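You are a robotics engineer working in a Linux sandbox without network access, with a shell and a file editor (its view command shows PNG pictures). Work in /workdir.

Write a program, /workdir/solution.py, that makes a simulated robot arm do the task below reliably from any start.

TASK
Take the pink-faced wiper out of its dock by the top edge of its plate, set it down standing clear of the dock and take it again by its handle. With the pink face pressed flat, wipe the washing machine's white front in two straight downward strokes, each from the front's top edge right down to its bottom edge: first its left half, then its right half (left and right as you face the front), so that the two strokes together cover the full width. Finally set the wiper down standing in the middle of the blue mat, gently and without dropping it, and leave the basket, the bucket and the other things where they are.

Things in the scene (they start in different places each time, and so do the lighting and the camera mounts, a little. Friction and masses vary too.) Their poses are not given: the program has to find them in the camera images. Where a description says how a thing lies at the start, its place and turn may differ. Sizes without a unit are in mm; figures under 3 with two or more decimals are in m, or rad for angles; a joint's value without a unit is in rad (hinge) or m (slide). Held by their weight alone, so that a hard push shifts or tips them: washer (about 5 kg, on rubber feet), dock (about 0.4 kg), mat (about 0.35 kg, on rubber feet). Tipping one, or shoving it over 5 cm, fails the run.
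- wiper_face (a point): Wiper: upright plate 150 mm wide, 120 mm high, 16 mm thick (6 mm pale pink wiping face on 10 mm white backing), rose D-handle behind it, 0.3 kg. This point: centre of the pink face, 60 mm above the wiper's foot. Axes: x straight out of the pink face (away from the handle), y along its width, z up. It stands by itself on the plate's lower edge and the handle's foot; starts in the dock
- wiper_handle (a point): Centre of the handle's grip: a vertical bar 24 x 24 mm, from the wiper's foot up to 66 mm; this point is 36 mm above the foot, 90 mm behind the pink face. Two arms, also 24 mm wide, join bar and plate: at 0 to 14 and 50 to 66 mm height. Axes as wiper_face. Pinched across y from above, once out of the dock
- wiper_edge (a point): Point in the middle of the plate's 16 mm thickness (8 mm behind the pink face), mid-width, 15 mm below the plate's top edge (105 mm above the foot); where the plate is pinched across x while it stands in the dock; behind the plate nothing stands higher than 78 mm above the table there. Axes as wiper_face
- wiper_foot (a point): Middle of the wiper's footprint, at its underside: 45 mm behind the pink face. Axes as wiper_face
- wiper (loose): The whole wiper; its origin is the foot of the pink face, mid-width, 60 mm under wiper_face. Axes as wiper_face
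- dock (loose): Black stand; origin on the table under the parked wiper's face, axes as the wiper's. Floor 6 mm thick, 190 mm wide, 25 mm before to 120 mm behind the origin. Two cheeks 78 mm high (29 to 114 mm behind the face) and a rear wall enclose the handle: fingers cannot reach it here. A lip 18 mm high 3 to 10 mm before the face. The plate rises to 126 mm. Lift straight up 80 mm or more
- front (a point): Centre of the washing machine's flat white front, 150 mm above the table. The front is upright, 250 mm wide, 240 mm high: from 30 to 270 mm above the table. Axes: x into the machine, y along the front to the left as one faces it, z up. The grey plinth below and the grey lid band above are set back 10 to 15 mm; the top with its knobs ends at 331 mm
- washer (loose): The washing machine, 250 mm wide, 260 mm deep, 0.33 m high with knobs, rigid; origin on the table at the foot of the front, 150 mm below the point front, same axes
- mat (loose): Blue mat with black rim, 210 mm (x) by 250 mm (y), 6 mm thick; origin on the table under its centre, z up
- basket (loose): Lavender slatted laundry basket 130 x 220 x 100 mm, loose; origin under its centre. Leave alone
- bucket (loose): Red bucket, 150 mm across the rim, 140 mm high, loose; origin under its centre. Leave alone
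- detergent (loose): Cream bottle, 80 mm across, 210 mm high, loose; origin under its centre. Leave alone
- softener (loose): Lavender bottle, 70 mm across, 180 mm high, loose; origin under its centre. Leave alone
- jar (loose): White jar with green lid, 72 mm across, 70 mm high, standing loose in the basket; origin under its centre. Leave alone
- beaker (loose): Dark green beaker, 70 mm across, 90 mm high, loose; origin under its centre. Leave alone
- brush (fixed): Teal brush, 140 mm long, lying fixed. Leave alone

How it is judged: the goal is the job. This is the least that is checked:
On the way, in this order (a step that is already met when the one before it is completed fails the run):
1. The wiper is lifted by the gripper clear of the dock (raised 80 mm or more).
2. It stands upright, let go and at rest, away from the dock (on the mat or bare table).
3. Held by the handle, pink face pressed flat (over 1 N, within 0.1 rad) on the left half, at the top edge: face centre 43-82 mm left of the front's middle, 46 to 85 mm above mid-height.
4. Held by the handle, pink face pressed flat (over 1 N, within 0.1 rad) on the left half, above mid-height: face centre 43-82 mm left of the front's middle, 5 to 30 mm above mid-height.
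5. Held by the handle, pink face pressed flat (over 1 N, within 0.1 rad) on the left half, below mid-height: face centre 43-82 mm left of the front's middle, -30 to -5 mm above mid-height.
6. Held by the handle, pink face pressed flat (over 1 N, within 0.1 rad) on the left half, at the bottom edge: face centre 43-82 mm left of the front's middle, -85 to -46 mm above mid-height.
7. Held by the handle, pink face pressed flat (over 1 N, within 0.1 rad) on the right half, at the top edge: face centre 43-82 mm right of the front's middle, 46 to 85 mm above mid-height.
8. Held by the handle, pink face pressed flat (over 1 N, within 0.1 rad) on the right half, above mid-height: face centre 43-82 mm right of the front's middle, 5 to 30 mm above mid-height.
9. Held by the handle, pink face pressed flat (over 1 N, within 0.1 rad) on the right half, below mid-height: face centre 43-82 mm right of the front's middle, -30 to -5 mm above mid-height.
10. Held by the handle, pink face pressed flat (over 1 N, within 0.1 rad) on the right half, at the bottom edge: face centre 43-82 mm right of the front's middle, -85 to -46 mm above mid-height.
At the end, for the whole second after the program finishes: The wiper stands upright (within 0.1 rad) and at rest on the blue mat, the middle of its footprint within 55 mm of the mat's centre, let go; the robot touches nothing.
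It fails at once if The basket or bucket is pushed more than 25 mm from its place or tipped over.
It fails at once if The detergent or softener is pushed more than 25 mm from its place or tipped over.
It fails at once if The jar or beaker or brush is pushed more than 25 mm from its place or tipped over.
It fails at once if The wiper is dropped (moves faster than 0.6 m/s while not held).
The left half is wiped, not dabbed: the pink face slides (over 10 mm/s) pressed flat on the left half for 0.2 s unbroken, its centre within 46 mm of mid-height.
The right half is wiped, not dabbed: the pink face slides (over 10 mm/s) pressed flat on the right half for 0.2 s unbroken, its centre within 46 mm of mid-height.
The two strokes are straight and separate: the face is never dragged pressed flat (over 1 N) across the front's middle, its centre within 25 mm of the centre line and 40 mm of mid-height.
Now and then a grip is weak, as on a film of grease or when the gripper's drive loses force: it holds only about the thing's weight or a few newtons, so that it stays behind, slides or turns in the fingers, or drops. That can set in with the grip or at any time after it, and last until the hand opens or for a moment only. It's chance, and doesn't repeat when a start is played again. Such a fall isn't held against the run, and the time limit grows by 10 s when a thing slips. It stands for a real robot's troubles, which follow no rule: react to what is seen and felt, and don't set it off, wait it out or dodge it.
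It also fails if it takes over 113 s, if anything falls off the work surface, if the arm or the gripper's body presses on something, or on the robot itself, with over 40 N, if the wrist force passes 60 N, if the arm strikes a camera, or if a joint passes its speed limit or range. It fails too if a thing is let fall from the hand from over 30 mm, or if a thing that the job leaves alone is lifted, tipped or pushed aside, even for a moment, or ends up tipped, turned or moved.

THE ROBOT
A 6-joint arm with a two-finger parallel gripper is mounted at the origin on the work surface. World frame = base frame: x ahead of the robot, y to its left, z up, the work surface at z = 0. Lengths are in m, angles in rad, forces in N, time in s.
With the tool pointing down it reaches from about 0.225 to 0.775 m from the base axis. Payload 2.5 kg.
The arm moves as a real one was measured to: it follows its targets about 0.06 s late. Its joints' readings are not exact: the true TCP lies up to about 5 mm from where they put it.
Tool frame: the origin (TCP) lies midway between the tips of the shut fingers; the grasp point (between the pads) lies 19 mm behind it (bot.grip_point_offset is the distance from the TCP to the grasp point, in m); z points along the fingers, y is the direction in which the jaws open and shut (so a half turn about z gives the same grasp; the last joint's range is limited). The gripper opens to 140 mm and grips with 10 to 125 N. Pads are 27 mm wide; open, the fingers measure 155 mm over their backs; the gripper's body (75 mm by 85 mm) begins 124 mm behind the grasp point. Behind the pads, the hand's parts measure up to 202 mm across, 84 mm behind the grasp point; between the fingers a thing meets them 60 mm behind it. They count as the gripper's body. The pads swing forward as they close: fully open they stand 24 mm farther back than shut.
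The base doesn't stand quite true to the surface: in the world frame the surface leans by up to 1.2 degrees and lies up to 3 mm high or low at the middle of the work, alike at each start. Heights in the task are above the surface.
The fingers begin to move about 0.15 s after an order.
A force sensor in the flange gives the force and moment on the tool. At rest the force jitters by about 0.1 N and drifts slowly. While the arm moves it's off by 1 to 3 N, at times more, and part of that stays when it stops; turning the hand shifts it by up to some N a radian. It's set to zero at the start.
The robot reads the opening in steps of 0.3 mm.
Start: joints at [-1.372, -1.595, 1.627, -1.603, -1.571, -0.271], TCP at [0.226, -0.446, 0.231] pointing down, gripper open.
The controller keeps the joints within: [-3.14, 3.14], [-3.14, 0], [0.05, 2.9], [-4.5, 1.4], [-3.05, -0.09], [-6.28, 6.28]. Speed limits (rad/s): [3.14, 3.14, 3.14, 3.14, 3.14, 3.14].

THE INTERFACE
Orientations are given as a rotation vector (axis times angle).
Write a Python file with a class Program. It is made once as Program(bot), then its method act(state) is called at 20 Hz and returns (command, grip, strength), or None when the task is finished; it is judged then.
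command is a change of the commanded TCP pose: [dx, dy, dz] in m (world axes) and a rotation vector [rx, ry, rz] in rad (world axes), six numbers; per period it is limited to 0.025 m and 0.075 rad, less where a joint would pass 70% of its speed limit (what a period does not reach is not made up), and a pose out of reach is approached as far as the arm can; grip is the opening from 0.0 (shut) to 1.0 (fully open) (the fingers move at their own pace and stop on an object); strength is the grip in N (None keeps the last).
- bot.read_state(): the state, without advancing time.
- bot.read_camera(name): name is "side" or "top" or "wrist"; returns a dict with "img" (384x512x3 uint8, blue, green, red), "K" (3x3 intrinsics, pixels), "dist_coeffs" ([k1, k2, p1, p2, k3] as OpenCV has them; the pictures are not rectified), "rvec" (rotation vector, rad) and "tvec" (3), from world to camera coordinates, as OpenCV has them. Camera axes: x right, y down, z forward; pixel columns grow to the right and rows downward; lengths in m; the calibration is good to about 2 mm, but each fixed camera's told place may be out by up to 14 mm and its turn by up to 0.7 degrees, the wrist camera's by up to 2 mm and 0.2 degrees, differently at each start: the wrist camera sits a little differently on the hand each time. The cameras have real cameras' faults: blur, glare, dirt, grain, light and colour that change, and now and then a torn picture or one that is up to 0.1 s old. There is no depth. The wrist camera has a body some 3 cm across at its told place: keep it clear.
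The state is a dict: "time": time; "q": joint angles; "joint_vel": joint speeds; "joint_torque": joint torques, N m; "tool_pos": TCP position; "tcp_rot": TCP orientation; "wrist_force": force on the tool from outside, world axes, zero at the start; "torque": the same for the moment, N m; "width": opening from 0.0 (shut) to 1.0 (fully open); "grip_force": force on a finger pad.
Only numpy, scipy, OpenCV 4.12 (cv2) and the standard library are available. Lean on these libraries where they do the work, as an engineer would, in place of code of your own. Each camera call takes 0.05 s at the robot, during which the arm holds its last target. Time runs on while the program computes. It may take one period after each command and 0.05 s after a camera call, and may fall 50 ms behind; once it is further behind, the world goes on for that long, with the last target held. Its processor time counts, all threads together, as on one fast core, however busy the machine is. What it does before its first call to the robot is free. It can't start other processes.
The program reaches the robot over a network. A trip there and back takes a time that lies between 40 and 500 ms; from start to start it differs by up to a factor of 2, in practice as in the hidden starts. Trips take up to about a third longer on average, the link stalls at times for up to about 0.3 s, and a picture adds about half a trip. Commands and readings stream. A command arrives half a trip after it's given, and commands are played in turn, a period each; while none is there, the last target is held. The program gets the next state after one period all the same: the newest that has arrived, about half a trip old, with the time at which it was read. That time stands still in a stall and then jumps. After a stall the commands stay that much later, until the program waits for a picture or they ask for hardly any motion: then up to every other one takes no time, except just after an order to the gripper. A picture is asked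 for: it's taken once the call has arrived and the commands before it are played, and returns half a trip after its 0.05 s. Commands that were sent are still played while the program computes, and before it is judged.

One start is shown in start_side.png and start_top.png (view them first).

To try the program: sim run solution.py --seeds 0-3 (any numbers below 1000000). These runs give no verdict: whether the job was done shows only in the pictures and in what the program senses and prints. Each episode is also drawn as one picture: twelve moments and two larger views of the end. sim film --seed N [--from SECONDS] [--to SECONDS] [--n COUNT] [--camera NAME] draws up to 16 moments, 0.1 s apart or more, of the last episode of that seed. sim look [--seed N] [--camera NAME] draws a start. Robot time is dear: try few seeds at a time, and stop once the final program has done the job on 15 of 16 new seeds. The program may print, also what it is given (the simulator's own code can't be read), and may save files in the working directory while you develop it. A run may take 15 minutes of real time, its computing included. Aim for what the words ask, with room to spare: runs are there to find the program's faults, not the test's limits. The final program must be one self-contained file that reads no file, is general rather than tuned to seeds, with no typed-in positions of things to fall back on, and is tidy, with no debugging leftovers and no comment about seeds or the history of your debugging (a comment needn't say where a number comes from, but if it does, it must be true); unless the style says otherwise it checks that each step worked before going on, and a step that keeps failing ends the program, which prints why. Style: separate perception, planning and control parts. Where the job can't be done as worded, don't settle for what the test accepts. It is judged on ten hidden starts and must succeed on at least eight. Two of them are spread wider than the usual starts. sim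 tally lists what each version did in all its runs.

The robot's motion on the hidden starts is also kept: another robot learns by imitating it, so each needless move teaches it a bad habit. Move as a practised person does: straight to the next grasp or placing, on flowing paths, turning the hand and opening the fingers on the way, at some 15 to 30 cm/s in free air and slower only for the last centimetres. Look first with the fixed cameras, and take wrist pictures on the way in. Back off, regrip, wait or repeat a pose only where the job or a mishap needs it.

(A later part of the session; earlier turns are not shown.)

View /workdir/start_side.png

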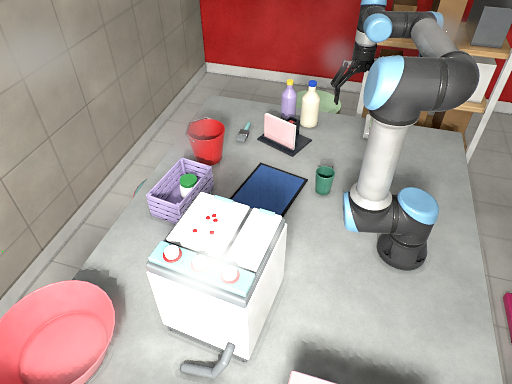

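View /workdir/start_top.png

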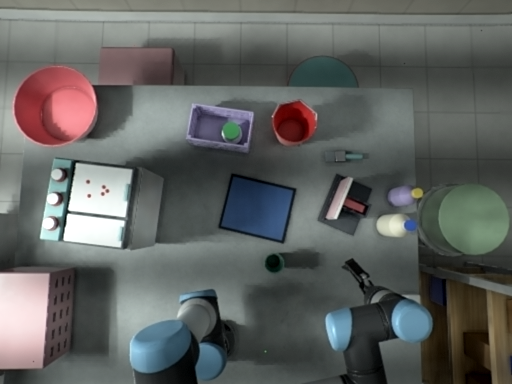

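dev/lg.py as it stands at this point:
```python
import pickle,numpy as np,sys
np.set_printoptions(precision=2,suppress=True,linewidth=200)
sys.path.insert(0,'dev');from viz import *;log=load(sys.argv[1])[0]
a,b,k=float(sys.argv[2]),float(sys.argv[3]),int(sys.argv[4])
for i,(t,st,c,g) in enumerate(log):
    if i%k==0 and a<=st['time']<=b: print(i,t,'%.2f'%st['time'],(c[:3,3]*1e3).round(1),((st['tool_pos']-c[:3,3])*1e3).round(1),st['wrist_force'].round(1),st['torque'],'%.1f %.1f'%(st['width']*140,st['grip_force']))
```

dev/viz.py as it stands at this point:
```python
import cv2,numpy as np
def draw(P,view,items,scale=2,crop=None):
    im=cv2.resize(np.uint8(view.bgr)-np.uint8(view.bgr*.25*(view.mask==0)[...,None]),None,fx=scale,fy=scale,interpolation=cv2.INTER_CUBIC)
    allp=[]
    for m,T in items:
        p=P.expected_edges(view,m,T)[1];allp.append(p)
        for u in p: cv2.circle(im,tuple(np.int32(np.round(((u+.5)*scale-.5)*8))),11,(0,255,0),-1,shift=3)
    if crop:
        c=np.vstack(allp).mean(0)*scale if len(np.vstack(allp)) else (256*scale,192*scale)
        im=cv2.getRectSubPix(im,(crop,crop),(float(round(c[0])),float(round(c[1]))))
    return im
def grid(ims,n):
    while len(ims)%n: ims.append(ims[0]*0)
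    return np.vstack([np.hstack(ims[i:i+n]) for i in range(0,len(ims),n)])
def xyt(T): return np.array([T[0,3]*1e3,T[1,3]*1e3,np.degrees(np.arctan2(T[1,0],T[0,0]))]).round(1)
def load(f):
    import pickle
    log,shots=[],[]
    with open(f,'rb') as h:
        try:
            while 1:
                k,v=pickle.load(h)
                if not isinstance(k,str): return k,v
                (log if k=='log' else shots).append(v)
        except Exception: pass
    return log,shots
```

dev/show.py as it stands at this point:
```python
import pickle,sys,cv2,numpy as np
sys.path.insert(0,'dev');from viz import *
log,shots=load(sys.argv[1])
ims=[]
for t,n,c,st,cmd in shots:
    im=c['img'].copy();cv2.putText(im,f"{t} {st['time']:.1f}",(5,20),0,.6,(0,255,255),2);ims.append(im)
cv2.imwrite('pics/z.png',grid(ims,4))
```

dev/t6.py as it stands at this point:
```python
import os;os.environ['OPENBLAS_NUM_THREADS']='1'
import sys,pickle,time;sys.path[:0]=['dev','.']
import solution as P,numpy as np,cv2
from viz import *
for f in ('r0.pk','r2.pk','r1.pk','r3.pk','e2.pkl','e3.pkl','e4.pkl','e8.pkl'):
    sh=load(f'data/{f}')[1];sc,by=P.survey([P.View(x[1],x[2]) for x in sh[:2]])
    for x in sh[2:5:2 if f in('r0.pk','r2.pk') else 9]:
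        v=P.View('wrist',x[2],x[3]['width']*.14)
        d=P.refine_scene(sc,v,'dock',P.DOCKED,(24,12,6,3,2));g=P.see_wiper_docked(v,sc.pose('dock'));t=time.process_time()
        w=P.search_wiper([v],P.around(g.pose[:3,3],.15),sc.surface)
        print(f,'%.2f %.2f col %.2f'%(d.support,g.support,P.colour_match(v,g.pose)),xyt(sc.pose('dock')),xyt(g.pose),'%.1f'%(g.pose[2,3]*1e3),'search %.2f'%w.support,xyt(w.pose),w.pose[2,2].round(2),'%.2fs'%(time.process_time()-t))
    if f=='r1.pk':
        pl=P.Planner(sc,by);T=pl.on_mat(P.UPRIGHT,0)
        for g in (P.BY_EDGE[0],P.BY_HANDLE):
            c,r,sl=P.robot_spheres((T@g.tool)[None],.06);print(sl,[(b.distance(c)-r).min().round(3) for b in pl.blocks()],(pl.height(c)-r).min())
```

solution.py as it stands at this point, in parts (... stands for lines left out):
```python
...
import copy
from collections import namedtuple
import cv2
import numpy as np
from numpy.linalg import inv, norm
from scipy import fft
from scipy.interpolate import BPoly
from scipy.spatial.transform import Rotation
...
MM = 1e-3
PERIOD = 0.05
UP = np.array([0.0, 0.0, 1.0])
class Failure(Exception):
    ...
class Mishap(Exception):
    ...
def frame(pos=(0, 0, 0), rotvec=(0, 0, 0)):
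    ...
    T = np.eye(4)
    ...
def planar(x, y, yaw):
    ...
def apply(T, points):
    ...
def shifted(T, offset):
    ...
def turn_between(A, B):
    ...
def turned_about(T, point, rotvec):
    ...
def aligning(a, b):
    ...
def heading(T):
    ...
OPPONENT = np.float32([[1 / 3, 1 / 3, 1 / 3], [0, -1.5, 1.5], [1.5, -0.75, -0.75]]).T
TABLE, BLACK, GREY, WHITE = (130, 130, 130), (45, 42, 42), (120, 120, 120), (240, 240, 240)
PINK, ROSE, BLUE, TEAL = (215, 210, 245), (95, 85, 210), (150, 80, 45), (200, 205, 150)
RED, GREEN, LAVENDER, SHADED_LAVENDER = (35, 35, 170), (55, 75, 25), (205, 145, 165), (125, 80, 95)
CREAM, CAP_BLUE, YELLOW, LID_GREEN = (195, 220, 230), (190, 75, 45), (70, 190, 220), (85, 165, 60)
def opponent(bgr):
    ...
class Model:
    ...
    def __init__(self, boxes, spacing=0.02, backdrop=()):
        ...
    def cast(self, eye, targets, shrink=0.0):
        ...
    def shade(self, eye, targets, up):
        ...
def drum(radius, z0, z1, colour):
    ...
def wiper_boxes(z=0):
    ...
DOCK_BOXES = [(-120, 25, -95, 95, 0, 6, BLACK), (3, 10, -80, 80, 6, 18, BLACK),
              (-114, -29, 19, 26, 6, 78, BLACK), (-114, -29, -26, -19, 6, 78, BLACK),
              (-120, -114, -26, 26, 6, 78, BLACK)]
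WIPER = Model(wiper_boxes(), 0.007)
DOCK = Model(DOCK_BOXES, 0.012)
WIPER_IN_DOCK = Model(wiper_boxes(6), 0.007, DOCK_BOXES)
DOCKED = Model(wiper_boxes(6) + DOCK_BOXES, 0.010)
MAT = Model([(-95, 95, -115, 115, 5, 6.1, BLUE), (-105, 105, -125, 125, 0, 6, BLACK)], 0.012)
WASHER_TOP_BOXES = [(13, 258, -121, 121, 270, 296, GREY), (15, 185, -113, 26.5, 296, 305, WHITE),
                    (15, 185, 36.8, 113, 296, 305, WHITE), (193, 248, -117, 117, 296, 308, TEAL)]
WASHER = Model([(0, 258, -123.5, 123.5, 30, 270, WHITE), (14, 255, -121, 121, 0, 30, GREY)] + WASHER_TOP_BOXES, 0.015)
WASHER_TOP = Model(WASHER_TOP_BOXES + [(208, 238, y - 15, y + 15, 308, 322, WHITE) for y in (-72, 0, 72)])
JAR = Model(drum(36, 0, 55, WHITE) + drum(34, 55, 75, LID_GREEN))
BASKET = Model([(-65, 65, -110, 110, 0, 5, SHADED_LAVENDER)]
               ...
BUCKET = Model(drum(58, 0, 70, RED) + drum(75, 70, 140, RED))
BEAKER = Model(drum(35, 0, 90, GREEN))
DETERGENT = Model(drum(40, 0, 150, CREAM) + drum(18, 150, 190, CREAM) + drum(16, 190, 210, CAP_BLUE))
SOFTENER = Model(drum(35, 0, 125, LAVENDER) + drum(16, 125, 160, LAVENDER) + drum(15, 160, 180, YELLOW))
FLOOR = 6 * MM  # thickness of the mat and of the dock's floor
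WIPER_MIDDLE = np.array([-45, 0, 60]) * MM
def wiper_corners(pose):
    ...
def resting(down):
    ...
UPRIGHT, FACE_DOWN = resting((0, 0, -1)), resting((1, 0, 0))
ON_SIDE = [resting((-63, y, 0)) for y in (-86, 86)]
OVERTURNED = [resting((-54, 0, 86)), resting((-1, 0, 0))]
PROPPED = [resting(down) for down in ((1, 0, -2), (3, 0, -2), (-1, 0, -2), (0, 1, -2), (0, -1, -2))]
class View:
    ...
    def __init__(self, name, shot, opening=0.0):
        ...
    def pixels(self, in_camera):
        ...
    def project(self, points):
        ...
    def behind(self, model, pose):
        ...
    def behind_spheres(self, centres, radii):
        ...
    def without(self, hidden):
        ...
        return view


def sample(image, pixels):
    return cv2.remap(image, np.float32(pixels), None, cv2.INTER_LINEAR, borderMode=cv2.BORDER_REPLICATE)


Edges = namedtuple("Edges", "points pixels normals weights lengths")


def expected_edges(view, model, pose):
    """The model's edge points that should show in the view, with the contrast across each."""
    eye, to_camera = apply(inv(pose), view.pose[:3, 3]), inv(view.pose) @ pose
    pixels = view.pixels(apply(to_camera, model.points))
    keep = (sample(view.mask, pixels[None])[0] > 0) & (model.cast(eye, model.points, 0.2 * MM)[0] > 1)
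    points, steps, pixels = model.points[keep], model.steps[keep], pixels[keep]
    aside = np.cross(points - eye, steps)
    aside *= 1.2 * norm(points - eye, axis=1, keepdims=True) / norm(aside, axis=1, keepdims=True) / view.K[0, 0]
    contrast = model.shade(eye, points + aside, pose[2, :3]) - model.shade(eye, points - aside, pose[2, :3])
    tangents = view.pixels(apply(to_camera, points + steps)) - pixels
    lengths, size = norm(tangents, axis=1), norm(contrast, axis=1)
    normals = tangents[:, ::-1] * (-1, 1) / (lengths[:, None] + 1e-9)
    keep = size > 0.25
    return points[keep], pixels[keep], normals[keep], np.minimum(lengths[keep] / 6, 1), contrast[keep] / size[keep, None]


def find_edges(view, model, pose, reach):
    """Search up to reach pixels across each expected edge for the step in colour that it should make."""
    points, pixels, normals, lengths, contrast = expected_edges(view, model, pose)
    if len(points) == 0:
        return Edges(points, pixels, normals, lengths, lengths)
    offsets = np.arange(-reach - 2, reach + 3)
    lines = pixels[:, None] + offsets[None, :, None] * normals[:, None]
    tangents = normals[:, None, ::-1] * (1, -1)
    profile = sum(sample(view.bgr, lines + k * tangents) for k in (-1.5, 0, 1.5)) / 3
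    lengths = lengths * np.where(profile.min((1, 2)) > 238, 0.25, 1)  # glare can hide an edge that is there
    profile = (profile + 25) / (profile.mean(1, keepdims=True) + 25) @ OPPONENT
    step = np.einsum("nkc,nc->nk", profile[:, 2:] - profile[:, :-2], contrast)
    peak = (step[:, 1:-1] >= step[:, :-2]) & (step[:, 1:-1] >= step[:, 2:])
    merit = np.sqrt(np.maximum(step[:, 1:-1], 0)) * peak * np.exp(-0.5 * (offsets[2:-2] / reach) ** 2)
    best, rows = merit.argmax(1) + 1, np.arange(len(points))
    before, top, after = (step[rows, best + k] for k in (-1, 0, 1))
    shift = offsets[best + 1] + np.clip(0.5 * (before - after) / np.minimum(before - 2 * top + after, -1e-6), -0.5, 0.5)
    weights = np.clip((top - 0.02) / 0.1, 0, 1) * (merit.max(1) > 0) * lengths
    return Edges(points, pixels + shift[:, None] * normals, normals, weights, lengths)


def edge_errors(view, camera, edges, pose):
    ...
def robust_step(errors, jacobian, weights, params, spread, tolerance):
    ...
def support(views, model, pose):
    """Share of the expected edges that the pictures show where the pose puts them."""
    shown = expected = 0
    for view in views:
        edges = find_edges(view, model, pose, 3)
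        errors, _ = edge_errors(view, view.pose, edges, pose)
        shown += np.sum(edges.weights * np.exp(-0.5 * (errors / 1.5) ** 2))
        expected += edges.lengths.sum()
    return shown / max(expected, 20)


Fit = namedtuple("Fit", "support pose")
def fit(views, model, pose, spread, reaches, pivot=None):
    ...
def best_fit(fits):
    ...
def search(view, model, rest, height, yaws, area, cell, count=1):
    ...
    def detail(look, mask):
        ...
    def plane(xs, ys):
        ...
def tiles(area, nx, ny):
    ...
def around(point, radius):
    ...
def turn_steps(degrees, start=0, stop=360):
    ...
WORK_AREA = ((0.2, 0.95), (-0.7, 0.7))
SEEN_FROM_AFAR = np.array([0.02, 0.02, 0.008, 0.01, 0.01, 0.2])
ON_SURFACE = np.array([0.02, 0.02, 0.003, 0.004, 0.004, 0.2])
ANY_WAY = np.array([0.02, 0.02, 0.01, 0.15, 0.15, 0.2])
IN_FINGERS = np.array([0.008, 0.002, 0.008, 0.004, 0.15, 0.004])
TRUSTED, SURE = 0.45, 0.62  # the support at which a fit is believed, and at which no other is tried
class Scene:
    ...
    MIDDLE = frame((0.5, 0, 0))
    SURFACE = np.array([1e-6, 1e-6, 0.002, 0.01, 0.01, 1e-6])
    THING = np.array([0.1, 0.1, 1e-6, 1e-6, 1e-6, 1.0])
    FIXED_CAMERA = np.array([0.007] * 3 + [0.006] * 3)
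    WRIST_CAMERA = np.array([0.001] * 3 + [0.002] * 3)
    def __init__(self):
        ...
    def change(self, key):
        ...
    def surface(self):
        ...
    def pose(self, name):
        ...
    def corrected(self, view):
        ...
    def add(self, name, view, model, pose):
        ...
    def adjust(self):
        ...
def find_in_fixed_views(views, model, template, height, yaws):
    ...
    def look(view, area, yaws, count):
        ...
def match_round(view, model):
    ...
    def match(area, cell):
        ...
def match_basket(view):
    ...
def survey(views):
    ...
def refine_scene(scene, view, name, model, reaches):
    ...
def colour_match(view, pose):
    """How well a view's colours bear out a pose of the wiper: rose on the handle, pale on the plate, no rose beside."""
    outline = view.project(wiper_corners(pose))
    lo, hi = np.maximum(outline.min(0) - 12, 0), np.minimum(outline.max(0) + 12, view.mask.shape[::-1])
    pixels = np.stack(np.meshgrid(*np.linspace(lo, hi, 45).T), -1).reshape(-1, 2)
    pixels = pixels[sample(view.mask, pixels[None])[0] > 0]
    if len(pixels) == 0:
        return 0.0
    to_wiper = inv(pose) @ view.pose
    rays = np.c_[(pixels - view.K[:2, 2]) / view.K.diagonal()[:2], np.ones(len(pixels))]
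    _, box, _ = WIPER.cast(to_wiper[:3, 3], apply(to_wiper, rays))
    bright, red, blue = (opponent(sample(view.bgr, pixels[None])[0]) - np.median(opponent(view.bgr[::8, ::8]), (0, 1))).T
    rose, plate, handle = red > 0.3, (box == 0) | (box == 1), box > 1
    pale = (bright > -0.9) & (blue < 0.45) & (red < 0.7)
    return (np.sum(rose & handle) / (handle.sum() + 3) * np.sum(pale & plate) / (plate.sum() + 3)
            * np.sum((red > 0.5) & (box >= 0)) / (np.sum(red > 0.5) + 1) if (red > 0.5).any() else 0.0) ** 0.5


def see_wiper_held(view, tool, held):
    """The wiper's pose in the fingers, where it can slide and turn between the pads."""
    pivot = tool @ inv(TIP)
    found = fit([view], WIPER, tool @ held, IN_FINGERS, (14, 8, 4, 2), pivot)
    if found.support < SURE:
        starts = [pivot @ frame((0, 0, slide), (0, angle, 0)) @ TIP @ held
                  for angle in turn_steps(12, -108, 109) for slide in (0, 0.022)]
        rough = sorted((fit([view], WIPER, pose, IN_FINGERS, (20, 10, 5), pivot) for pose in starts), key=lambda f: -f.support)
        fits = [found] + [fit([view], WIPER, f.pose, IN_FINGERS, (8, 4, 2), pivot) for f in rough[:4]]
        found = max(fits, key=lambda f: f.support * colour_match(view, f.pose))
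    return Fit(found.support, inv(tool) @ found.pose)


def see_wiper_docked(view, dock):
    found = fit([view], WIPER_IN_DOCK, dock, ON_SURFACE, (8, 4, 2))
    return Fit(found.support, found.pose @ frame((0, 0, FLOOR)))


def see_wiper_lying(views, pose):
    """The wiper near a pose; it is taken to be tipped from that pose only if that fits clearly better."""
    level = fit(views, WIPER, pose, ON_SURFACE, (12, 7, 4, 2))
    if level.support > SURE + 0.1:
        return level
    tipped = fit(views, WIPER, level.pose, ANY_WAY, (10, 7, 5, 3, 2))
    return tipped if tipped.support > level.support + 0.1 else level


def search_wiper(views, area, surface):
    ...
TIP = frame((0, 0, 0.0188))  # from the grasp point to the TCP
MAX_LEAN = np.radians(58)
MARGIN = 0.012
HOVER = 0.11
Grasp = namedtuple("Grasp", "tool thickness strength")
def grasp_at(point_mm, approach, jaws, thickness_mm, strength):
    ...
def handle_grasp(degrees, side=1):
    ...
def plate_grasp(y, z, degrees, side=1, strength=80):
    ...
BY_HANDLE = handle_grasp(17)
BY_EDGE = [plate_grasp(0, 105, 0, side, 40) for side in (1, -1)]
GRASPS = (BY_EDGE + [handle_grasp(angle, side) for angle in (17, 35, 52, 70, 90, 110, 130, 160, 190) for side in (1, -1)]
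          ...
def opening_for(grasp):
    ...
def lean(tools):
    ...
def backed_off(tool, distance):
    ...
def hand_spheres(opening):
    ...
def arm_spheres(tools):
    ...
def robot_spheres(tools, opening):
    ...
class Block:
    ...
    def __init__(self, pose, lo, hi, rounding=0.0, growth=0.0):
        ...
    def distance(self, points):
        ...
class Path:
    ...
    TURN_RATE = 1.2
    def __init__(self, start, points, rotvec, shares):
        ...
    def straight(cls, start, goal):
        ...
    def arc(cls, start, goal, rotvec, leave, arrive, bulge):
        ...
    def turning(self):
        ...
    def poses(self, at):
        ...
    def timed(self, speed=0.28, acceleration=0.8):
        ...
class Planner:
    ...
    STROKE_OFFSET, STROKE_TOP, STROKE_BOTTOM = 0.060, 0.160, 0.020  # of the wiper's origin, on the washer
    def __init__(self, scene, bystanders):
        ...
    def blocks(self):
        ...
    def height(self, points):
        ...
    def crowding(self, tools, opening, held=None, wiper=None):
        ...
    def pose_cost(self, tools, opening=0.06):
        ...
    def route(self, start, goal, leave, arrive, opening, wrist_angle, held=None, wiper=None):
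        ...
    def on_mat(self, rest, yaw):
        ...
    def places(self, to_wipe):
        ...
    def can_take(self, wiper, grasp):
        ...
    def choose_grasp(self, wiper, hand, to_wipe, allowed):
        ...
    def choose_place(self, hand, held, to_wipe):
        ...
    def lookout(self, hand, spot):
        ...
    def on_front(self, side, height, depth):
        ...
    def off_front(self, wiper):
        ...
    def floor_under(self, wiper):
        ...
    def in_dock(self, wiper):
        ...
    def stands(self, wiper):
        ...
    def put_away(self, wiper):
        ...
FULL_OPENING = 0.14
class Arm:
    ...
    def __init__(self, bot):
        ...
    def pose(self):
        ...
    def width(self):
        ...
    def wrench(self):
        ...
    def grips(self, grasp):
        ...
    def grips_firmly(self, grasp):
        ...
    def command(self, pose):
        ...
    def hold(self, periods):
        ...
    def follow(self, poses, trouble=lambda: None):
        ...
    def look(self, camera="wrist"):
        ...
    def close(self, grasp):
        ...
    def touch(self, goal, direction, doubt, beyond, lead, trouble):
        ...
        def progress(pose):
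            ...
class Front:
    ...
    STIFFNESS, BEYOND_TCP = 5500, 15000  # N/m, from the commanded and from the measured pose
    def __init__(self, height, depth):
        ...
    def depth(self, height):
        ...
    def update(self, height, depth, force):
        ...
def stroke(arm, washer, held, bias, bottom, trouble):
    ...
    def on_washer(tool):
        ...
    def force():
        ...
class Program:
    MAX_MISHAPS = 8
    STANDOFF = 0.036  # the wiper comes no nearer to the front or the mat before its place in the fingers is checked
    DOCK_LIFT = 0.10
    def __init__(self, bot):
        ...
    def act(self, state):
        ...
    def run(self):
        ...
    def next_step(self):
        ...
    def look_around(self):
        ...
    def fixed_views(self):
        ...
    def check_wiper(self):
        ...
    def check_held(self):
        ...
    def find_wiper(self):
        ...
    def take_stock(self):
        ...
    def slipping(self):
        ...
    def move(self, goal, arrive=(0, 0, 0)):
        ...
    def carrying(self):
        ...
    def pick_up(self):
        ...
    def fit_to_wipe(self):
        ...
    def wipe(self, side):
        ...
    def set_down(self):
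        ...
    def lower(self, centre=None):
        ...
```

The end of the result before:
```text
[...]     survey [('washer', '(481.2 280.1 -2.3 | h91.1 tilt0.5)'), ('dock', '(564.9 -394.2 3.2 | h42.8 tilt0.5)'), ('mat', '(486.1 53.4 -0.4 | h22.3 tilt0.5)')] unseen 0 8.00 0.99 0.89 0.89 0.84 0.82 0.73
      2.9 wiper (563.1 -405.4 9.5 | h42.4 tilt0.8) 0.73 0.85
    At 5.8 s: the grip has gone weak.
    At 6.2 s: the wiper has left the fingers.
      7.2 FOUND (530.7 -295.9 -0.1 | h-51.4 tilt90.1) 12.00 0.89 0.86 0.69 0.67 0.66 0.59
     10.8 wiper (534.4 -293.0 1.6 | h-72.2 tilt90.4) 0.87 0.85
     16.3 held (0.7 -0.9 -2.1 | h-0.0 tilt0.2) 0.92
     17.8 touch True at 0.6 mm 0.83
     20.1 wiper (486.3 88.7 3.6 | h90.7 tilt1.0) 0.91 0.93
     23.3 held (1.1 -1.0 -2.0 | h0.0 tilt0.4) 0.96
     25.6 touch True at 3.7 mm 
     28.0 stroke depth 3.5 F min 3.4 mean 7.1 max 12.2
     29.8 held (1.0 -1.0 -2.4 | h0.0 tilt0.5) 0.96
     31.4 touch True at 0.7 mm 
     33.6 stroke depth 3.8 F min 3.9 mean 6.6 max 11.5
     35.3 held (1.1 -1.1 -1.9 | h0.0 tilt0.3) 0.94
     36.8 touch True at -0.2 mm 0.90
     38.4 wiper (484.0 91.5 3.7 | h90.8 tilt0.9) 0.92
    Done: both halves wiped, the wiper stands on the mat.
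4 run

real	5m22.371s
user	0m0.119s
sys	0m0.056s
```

```bash
cd /workdir; python3 dev/lg.py data/r2.pk 19.2 28 6; python3 dev/lg.py data/r0.pk 18.2 22 2; cat > dev/show2.py <<'E'
import sys;sys.path[:0]=['dev','.']
import solution as P
from viz import *
ims=[]
for a in sys.argv[1:]:
    f,t0,t1=a.split(':');log,sh=load(f'data/r{f}.pk')
    for i,x in enumerate(sh):
        if float(t0)<=x[3]['time']<=float(t1) and x[1]=='wrist':
            v=P.View(x[1],x[2],x[3]['width']*.14);nx=sh[min(i+1,len(sh)-1)][5];it=[]
            if x[5]['held'] is not None:
                tool=P.frame(x[3]['tool_pos'],x[3]['tcp_rot']);g=P.see_wiper_held(v,tool,x[5]['held']);it=[(P.WIPER,tool@g.pose)];txt='%.2f c%.2f'%(g.support,P.colour_match(v,tool@g.pose))
            else: txt='';it=[(P.WIPER,nx['wiper'])] if nx['wiper'] is not None else []
            im=draw(P,v,it,1.25);cv2.putText(im,f"{f} {x[0]} {x[3]['time']:.1f} {txt}",(5,470),0,.7,(0,255,255),2);ims.append(im)
cv2.imwrite('pics/z.png',grid(ims,3))
E
python3 dev/show2.py 0:11:12 0:19:24.1 0:37:48 2:21:22
```

View /workdir/pics/z.png

```text
330 stroke 19.23 [331.2 180.1 169.1] [-0.  -0.5  4.9] [ -5.9 -14.    1.3] [-5.38  0.97  0.36] 22.2 78.9
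336 stroke 19.52 [331.3 179.7 147.1] [-0.1 -0.3 25.8] [-3.2 -8.1 -0. ] [-3.68  0.29  0.13] 22.2 78.5
342 stroke 19.80 [331.5 179.7 123.1] [-0.2 -0.5 36.2] [-3.  -3.6 -0.5] [-2.53  0.16  0.11] 22.2 78.4
348 stroke 20.12 [331.5 179.3 109.1] [-0.2  0.2 24.4] [-2.3  0.5 -1.3] [-0.96  0.05  0.02] 24.1 0.9
354 stroke 20.41 [331.5 176.6  73.7] [-0.2  3.1 40.9] [-2.1  1.3 -0.3] [-0.56  0.01 -0.  ] 24.1 0.0
360 check_held 20.72 [331.5 175.9  64.4] [ 0.3  2.1 26.9] [-4.5  2.2  8.8] [0.24 0.8  0.32] 24.1 5.0
366 touch 21.73 [331.5 176.   64. ] [1.1 0.2 1.5] [-5.1  1.8 22. ] [1.23 0.96 0.59] 24.1 11.5
372 touch 22.04 [331.5 176.   63.9] [1.1 0.3 1.5] [-4.3  1.9 19.4] [1.3  0.64 0.48] 24.1 10.3
378 touch 22.31 [331.5 176.   63.6] [1.1 0.3 1.5] [-4.7  1.2 22.4] [1.26 0.87 0.57] 24.1 10.6
384 touch 22.65 [331.5 176.   63.2] [1.1 0.3 1.5] [-5.5 -0.  22.3] [1.21 0.93 0.57] 24.1 10.7
390 touch 22.96 [331.5 176.   62.9] [1.1 0.2 1.5] [-6.   0.  22.9] [1.17 0.99 0.59] 24.1 10.9
396 touch 23.27 [331.5 176.   62.5] [1.1 0.2 1.5] [-5.3  0.3 23. ] [1.15 0.83 0.55] 24.1 10.9
402 touch 23.57 [331.5 176.   62.5] [1.1 0.2 1.5] [-5.2  0.4 21.4] [1.13 0.86 0.54] 24.1 10.4
408 touch 23.86 [331.5 176.   62.1] [1.1 0.2 1.5] [-5.8  0.3 22.9] [1.14 0.91 0.57] 24.1 10.8
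414 touch 24.15 [331.5 176.   61.8] [1.1 0.2 1.5] [-5.5  0.5 23. ] [1.09 0.92 0.59] 24.1 10.9
420 touch 24.45 [331.5 176.   61.4] [1.1 0.2 1.5] [-5.6 -0.2 23.7] [1.09 0.98 0.61] 24.1 11.0
426 touch 24.77 [331.5 176.   61.1] [1.1 0.2 1.5] [-5.5 -0.  22.9] [1.09 0.87 0.56] 24.1 10.9
432 touch 25.04 [331.5 176.   61. ] [1.1 0.2 1.5] [-5.8 -0.2 23.7] [1.09 0.98 0.59] 24.1 11.0
438 touch 25.33 [331.5 176.   60.7] [1.2 0.2 1.5] [-5.5 -0.7 24. ] [1.11 1.03 0.61] 24.1 10.9
444 touch 25.66 [331.5 176.   60.4] [1.2 0.2 1.5] [-5.7 -0.5 24. ] [1.09 0.97 0.59] 24.1 10.9
450 touch 25.93 [331.5 176.   60.1] [1.2 0.2 1.5] [-4.4 -0.1 22.5] [1.06 0.72 0.51] 24.1 10.7
456 touch 26.25 [331.5 176.   59.9] [1.2 0.2 1.5] [-5.  -0.4 22.3] [1.04 0.84 0.54] 24.1 10.7
462 touch 26.56 [331.5 175.9  59.6] [1.2 0.2 1.5] [-4.9 -1.  21.6] [1.02 0.73 0.5 ] 24.1 10.7
468 touch 26.87 [331.5 175.9  59.3] [1.2 0.2 1.5] [-5.5 -1.5 23.7] [1.1  0.86 0.54] 24.1 10.7
474 touch 27.15 [331.5 175.9  59.2] [1.2 0.2 1.4] [-5.2 -1.1 21.6] [1.03 0.72 0.5 ] 24.1 10.7
480 touch 27.47 [331.5 175.9  59.2] [1.2 0.2 1.2] [-5.7 -1.3 23.4] [1.07 0.86 0.54] 24.1 10.7
486 touch 27.72 [331.5 175.9  59.2] [1.2 0.2 1.2] [-5.6 -1.  23.4] [1.08 0.86 0.54] 24.1 10.7
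304 close 18.24 [526.5 -76.4  26.6] [-0.4 -2.6  9.6] [ -8.  -12.3  -3.6] [-0.93  0.22  0.19] 61.9 0.0
306 close 18.36 [526.5 -76.4  26.6] [-0.3 -0.3  1.5] [ -6.3 -11.7  -1.6] [-0.96  0.21  0.19] 61.9 0.0
308 close 18.38 [526.5 -76.4  26.6] [-0.2 -0.2  1. ] [ -6.1 -11.1  -1.3] [-0.93  0.19  0.18] 61.9 0.0
310 close 18.54 [526.5 -76.4  26.6] [-0.   0.  -0.1] [ -5.9 -11.7  -0.8] [-0.92  0.19  0.17] 61.9 0.0
312 close 18.66 [526.5 -76.4  26.6] [ 0. -0.  0.] [ -5.8 -11.6  -1.6] [-0.92  0.19  0.18] 43.8 0.0
314 close 18.74 [526.5 -76.4  26.6] [-0.  0.  0.] [-13.3 -15.3  13.5] [-0.83  1.13  0.5 ] 23.3 21.6
316 wipe 18.82 [526.5 -76.4  28. ] [ 0.1 -0.2 -1.2] [ -8.3 -12.4   3.7] [-0.64  0.77  0.39] 21.9 77.8
318 wipe 18.93 [526.5 -76.3  35. ] [ 0.  -0.3 -8.2] [ -8.5 -12.3   3.7] [-0.65  0.75  0.39] 21.9 77.8
320 wipe 19.02 [526.4 -76.1  44.8] [  0.2  -0.5 -18. ] [ -5.5 -12.2  -1.9] [-1.1  -0.16  0.08] 23.0 40.6
322 check_held 19.15 [526.4 -76.1  46.4] [  0.1  -0.4 -19.6] [ -4.5 -12.   -2.2] [-1.07 -0.33  0.01] 23.3 27.9
324 wipe 19.23 [526.2 -75.9  46.5] [  0.3  -0.4 -18.1] [-5.7 -9.7 -3.3] [-0.84 -0.31  0.06] 23.3 27.7
326 wipe 19.69 [523.6 -74.2  48.6] [ 2.6 -2.  -2.4] [ -5.2 -10.6  -5. ] [-1.53  0.21  0.16] 21.6 81.2
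328 wipe 19.81 [516.3 -69.2  54.3] [ 9.9 -6.9 -8.1] [ -5.  -10.4  -5.1] [-1.53  0.21  0.15] 21.6 81.2
330 wipe 19.91 [504.3 -61.   63.7] [ 21.5 -14.9 -17.3] [ -5.1 -11.1  -5.3] [-1.61  0.16  0.14] 21.6 81.2
332 wipe 20.00 [488.2 -50.1  76.3] [ 35.4 -24.3 -28.3] [ -4.7 -11.1  -6.6] [-1.69  0.06  0.1 ] 21.6 81.2
334 wipe 20.07 [481.  -45.2  81.9] [ 38.3 -26.1 -30.4] [ -4.1 -10.8  -4.6] [-1.11 -0.    0.07] 23.8 2.9
336 check_held 20.21 [481.  -45.2  81.9] [ 26.  -17.7 -20.4] [ -4.7 -12.3  -4.4] [-1.41 -0.49 -0.11] 23.8 4.4
338 touch 20.66 [481.  -45.2  81.1] [ 0.2 -0.   0.9] [ -4.5 -11.3  -1.9] [-0.99 -0.12  0.16] 23.8 4.7
340 touch 20.75 [481.  -45.2  80.5] [ 0.2 -0.   1.5] [ -4.4 -11.4  -1.3] [-0.98 -0.09  0.15] 23.8 4.7
342 touch 20.85 [481.  -45.2  80.4] [ 0.2 -0.1  1.5] [ -5.  -11.8   0.1] [-0.95  0.02  0.21] 23.8 4.8
344 touch 20.94 [481.  -45.2  81.8] [ 0.3 -0.3 -0.2] [ -8.1 -13.8   7. ] [-0.66  0.79  0.52] 23.8 5.3
346 touch 21.04 [481.  -45.2  81.8] [ 0.3 -0.4 -0.7] [ -8.3 -13.7   7.1] [-0.8   0.8   0.49] 23.8 5.3
348 pick_up 21.17 [481.  -45.4  82.4] [ 0.2 -0.1 -1.1] [ -5.9 -11.7   0.5] [-0.98  0.12  0.25] 23.8 4.6
350 pick_up 21.24 [480.9 -46.7  86.5] [ 0.2  1.5 -4.8] [ -5.4 -10.4  -3.2] [-1.03 -0.07  0.15] 23.8 4.1
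352 pick_up 21.34 [480.7 -50.2  97.7] [  0.4   5.  -15.9] [ -6.1 -10.9  -1.5] [-0.93  0.21  0.17] 42.2 0.0
354 pick_up 21.43 [480.3 -56.1 116.8] [  0.7  10.8 -34.8] [ -5.5 -10.1  -1.9] [-0.93  0.18  0.15] 61.1 0.0
356 pick_up 21.57 [479.7 -63.6 140.8] [  1.   16.8 -53.9] [ -5.8 -10.1  -4.1] [-0.97  0.21  0.18] 61.9 0.0
358 pick_up 21.67 [479.6 -69.3 160.8] [  0.8  19.1 -62.6] [-6.  -9.8 -4.3] [-0.96  0.19  0.17] 61.9 0.0
360 pick_up 21.76 [479.6 -72.8 173.3] [  0.6  18.6 -62.4] [-5.7 -9.  -3.4] [-0.94  0.22  0.18] 61.9 0.0
362 pick_up 21.83 [479.7 -74.2 178.2] [  0.2  15.  -51.2] [ -4.5 -10.2  -1.6] [-0.94  0.22  0.17] 61.9 0.0
364 pick_up 21.90 [479.7 -74.3 178.7] [  0.2  10.1 -35.9] [ -6.7 -11.1  -0.8] [-0.98  0.21  0.17] 61.9 0.0
```

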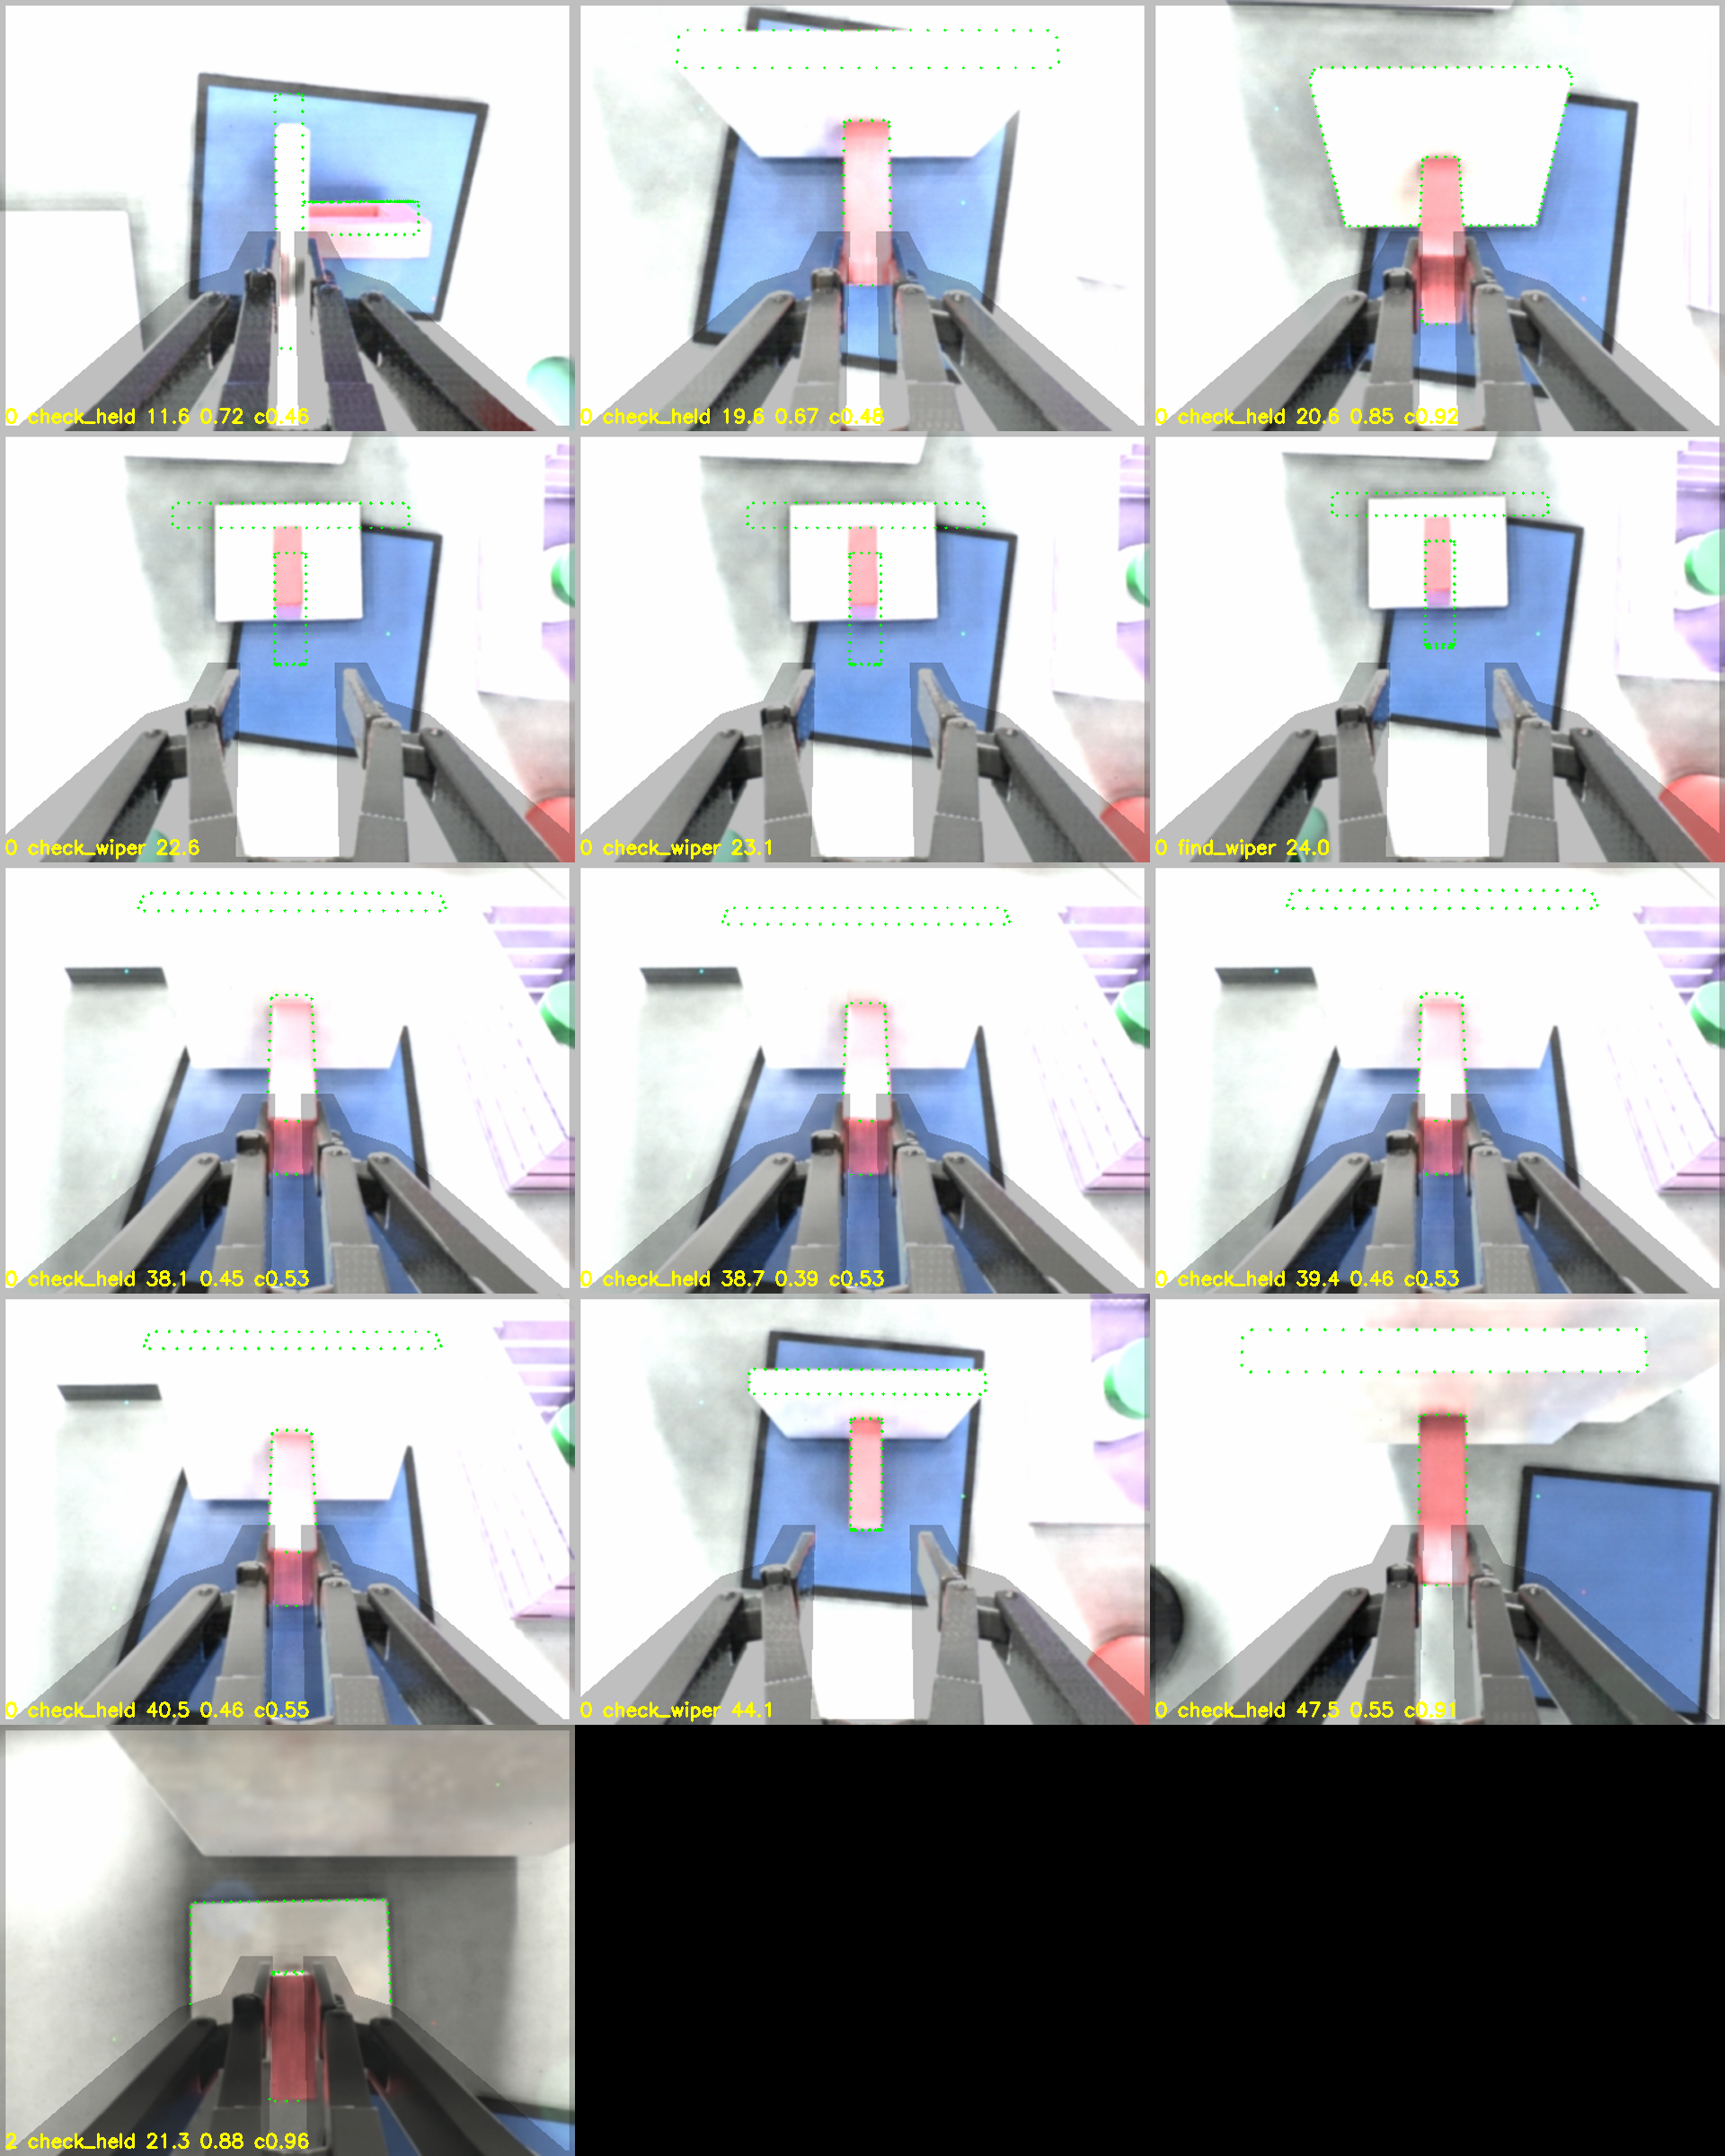

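```bash
cd /workdir; python3 - <<'E'
s=open('solution.py').read()
def rep(a,b):
    global s
    assert s.count(a)==1,(s.count(a),a)
    s=s.replace(a,b)
rep('Edges = namedtuple("Edges", "points pixels normals weights lengths")','Edges = namedtuple("Edges", "points pixels normals weights owed")')
rep('''    keep = size > 0.25
    return points[keep], pixels[keep], normals[keep], np.minimum(lengths[keep] / 6, 1), contrast[keep] / size[keep, None]
''','''    keep = size > 0.1
    return points[keep], pixels[keep], normals[keep], np.minimum(lengths[keep] / 8, 1), contrast[keep]
''')
rep('''    lengths = lengths * np.where(profile.min((1, 2)) > 238, 0.25, 1)  # glare can hide an edge that is there
''','''    size = norm(contrast, axis=1)
    may_not_show = (size < 0.25) | (profile.min((1, 2)) > 238)  # faint, or lost in glare
''')
rep("profile[:, 2:] - profile[:, :-2], contrast)","profile[:, 2:] - profile[:, :-2], contrast / size[:, None])")
rep("normals, weights, lengths)","normals, weights, lengths * np.where(may_not_show, 0.2, 1))")
rep('''        shown += np.sum(edges.weights * np.exp(-0.5 * (errors / 1.5) ** 2))
        expected += edges.lengths.sum()
''','''        matched = edges.weights * np.exp(-0.5 * (errors / 1.5) ** 2)
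        shown, expected = shown + matched.sum(), expected + np.maximum(edges.owed, matched).sum()
''')
a=s.index("    bright, red, blue = (opp");b=s.index("def see_wiper_held")
s=s[:a]+'''    bgr = sample(view.bgr, pixels[None])[0]
    bright, red, blue = (opponent(bgr) - np.median(opponent(view.bgr[::8, ::8]), (0, 1))).T
    plate, handle = (box == 0) | (box == 1), box > 1
    rose = np.maximum(red > 0.3, (bgr[:, 2] > 245) * np.where(red > 0.08, 1, 0.5))
    pale = (bright > -0.9) & (blue < 0.3) & (red < 0.7)
    shares = (rose[handle].sum() / (handle.sum() + 3), pale[plate].sum() / (plate.sum() + 3),
              (np.sum((red > 0.5) & (box >= 0)) + 3) / (np.sum(red > 0.5) + 3))
    return np.sqrt(np.prod(shares))


'''+s[b:]
a=s.index("def see_wiper_held");b=s.index("def see_wiper_docked")
s=s[:a]+'''def see_wiper_held(view, tool, held):
    """The wiper's pose in the fingers. It is taken to have slid or turned there only if that fits clearly better."""
    pivot = tool @ inv(TIP)

    def fitted(pose, reaches):
        return fit([view], WIPER, pose, IN_FINGERS, reaches, pivot)

    def moved(slide, angle):
        return pivot @ frame((0, 0, slide), (0, angle, 0)) @ TIP @ held

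    def merit(found):
        return found.support * colour_match(view, found.pose)

    found = best_fit([fitted(moved(slide, 0), (7, 4, 2)) for slide in (-0.004, 0.002, 0.008)])
    if found.support < SURE or merit(found) < 0.55:
        rough = [fitted(moved(slide, angle), (20, 10, 5)) for angle in turn_steps(12, -108, 109) for slide in (0, 0.022)]
        slipped = max((fitted(f.pose, (8, 4, 2)) for f in sorted(rough, key=lambda f: -f.support)[:5]), key=merit)
        found = slipped if merit(slipped) > merit(found) + 0.08 else found
    return Fit(found.support, inv(tool) @ found.pose)


'''+s[b:]
open('solution.py','w').write(s)
E
mkdir -p data/keep; for s in 0 1 2 3 4 5; do cp data/r$s.pk data/keep/a$s.pk; done
cat > dev/t7.py <<'E'
import os;os.environ['OPENBLAS_NUM_THREADS']='1'
import sys,glob,time;sys.path[:0]=['dev','.']
import solution as P
from viz import *
for f in sorted(glob.glob(sys.argv[1])):
    log,sh=load(f);o=[]
    for x in sh:
        if len(x)>5 and x[1]=='wrist' and x[5]['held'] is not None and x[3]['width']>.05:
            v=P.View(x[1],x[2],x[3]['width']*.14);tool=P.frame(x[3]['tool_pos'],x[3]['tcp_rot']);h=x[5]['held'];t=time.process_time();g=P.see_wiper_held(v,tool,h);t=time.process_time()-t
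            d=P.inv(h)@g.pose
            print(f[-6:],'%5.1f sup %.2f col %.2f'%(x[3]['time'],g.support,P.colour_match(v,tool@g.pose)),(d[:3,3]*1e3).round(1),np.degrees(P.turn_between(np.eye(4),d)).round(1),'%.2fs'%t)
E
python3 dev/t7.py 'data/keep/a*.pk'
```

```text
/a0.pk  11.6 sup 0.49 col 0.85 [-1.   0.8 -2.6] [2.3 0.  0.1] 1.17s
/a0.pk  19.6 sup 0.73 col 0.97 [ -1.5  -0.6 -13.3] [-0.   5.2  0. ] 0.08s
/a0.pk  20.6 sup 0.84 col 0.99 [-47.7   0.1 -49.6] [-0.2 38.3  0.4] 1.13s
/a0.pk  29.9 sup 0.89 col 0.90 [ 1.1 -0.9  0.5] [-0.   0.2 -0. ] 0.07s
/a0.pk  38.1 sup 0.53 col 0.85 [ 1.9 -0.9 -1.6] [ 0.  -0.8  0. ] 1.10s
/a0.pk  38.7 sup 0.53 col 0.85 [ 2.  -0.9 -1.6] [ 0.  -0.7  0. ] 1.13s
/a0.pk  39.4 sup 0.53 col 0.85 [ 2.  -0.9 -1.7] [ 0.  -0.7  0. ] 0.98s
/a0.pk  40.5 sup 0.57 col 0.84 [  2.8  -0.4 -12.5] [0.1 2.1 0. ] 1.10s
/a0.pk  47.5 sup 0.55 col 0.97 [ 1.8 -0.7 -4.1] [0.  0.2 0. ] 1.07s
/a0.pk  53.8 sup 0.61 col 0.98 [-0.4 -0.   0. ] [ 0.   0.3 -0. ] 1.09s
/a0.pk  59.5 sup 0.71 col 0.96 [-0.6  0.1 -0.7] [-0.   0.5 -0. ] 0.07s
/a1.pk   6.7 sup 0.71 col 0.95 [ 0.9  1.8 -3. ] [ 0.8 -0.1  0.2] 0.07s
/a1.pk  14.8 sup 0.94 col 0.98 [ 2.1 -0.2 -3.7] [ 0.1  0.3 -0.7] 0.07s
/a1.pk  21.2 sup 0.95 col 0.98 [-0.1 -0.4 -0.3] [-0.1  0.1 -0.2] 0.08s
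/a1.pk  27.8 sup 0.88 col 0.90 [-0.2 -0.2  0.3] [-0.1  0.1 -0. ] 0.09s
/a2.pk   8.2 sup 0.62 col 0.98 [-0.5  1.8 -2.9] [0.6 0.  0. ] 1.15s
/a2.pk  16.7 sup 0.90 col 0.93 [ 1.5 -0.6 -2.7] [ 0.   0.3 -0. ] 0.07s
/a2.pk  21.3 sup 0.88 col 0.96 [-147.7   -0.2  -50.5] [-0.7 90.4  0.6] 1.12s
/a3.pk   7.3 sup 0.88 col 0.98 [-0.3  3.3 -5.7] [ 1.6 -0.1  0.2] 0.09s
/a3.pk  14.9 sup 0.94 col 0.97 [ 1.1 -0.3 -0.3] [ 0.1  0.2 -0.1] 0.08s
/a3.pk  21.6 sup 0.90 col 0.97 [-0.   0.1  0.1] [ 0. -0.  0.] 0.08s
/a3.pk  27.4 sup 0.94 col 0.96 [ 0.3  0.3 -0.1] [ 0.1 -0.1  0. ] 0.08s
/a4.pk   7.1 sup 0.66 col 0.98 [-0.4  2.5 -5.5] [ 1.1 -0.   0.2] 0.09s
/a4.pk  20.7 sup 0.91 col 0.98 [ 1.8 -0.5 -4.1] [-0.1  0.9  0. ] 0.08s
/a4.pk  26.8 sup 0.94 col 0.97 [ 2.6 -0.2  0.2] [-0.1 -1.4 -0.1] 0.08s
/a4.pk  33.0 sup 0.92 col 0.97 [ 1.7 -0.1 -0. ] [-0.1 -0.9 -0.1] 0.08s
/a5.pk  16.3 sup 0.90 col 0.97 [ 0.9 -0.5 -2.5] [-0.   0.3 -0. ] 0.08s
/a5.pk  23.3 sup 0.95 col 0.98 [ 1.4 -1.1 -2. ] [-0.1  0.1 -0. ] 0.08s
/a5.pk  29.8 sup 0.90 col 0.98 [ 0.4  0.  -0.2] [-0.  -0.3 -0. ] 0.08s
/a5.pk  35.3 sup 0.89 col 0.96 [ 0.3 -0.1  0.4] [-0.  -0.4 -0. ] 0.08s
```

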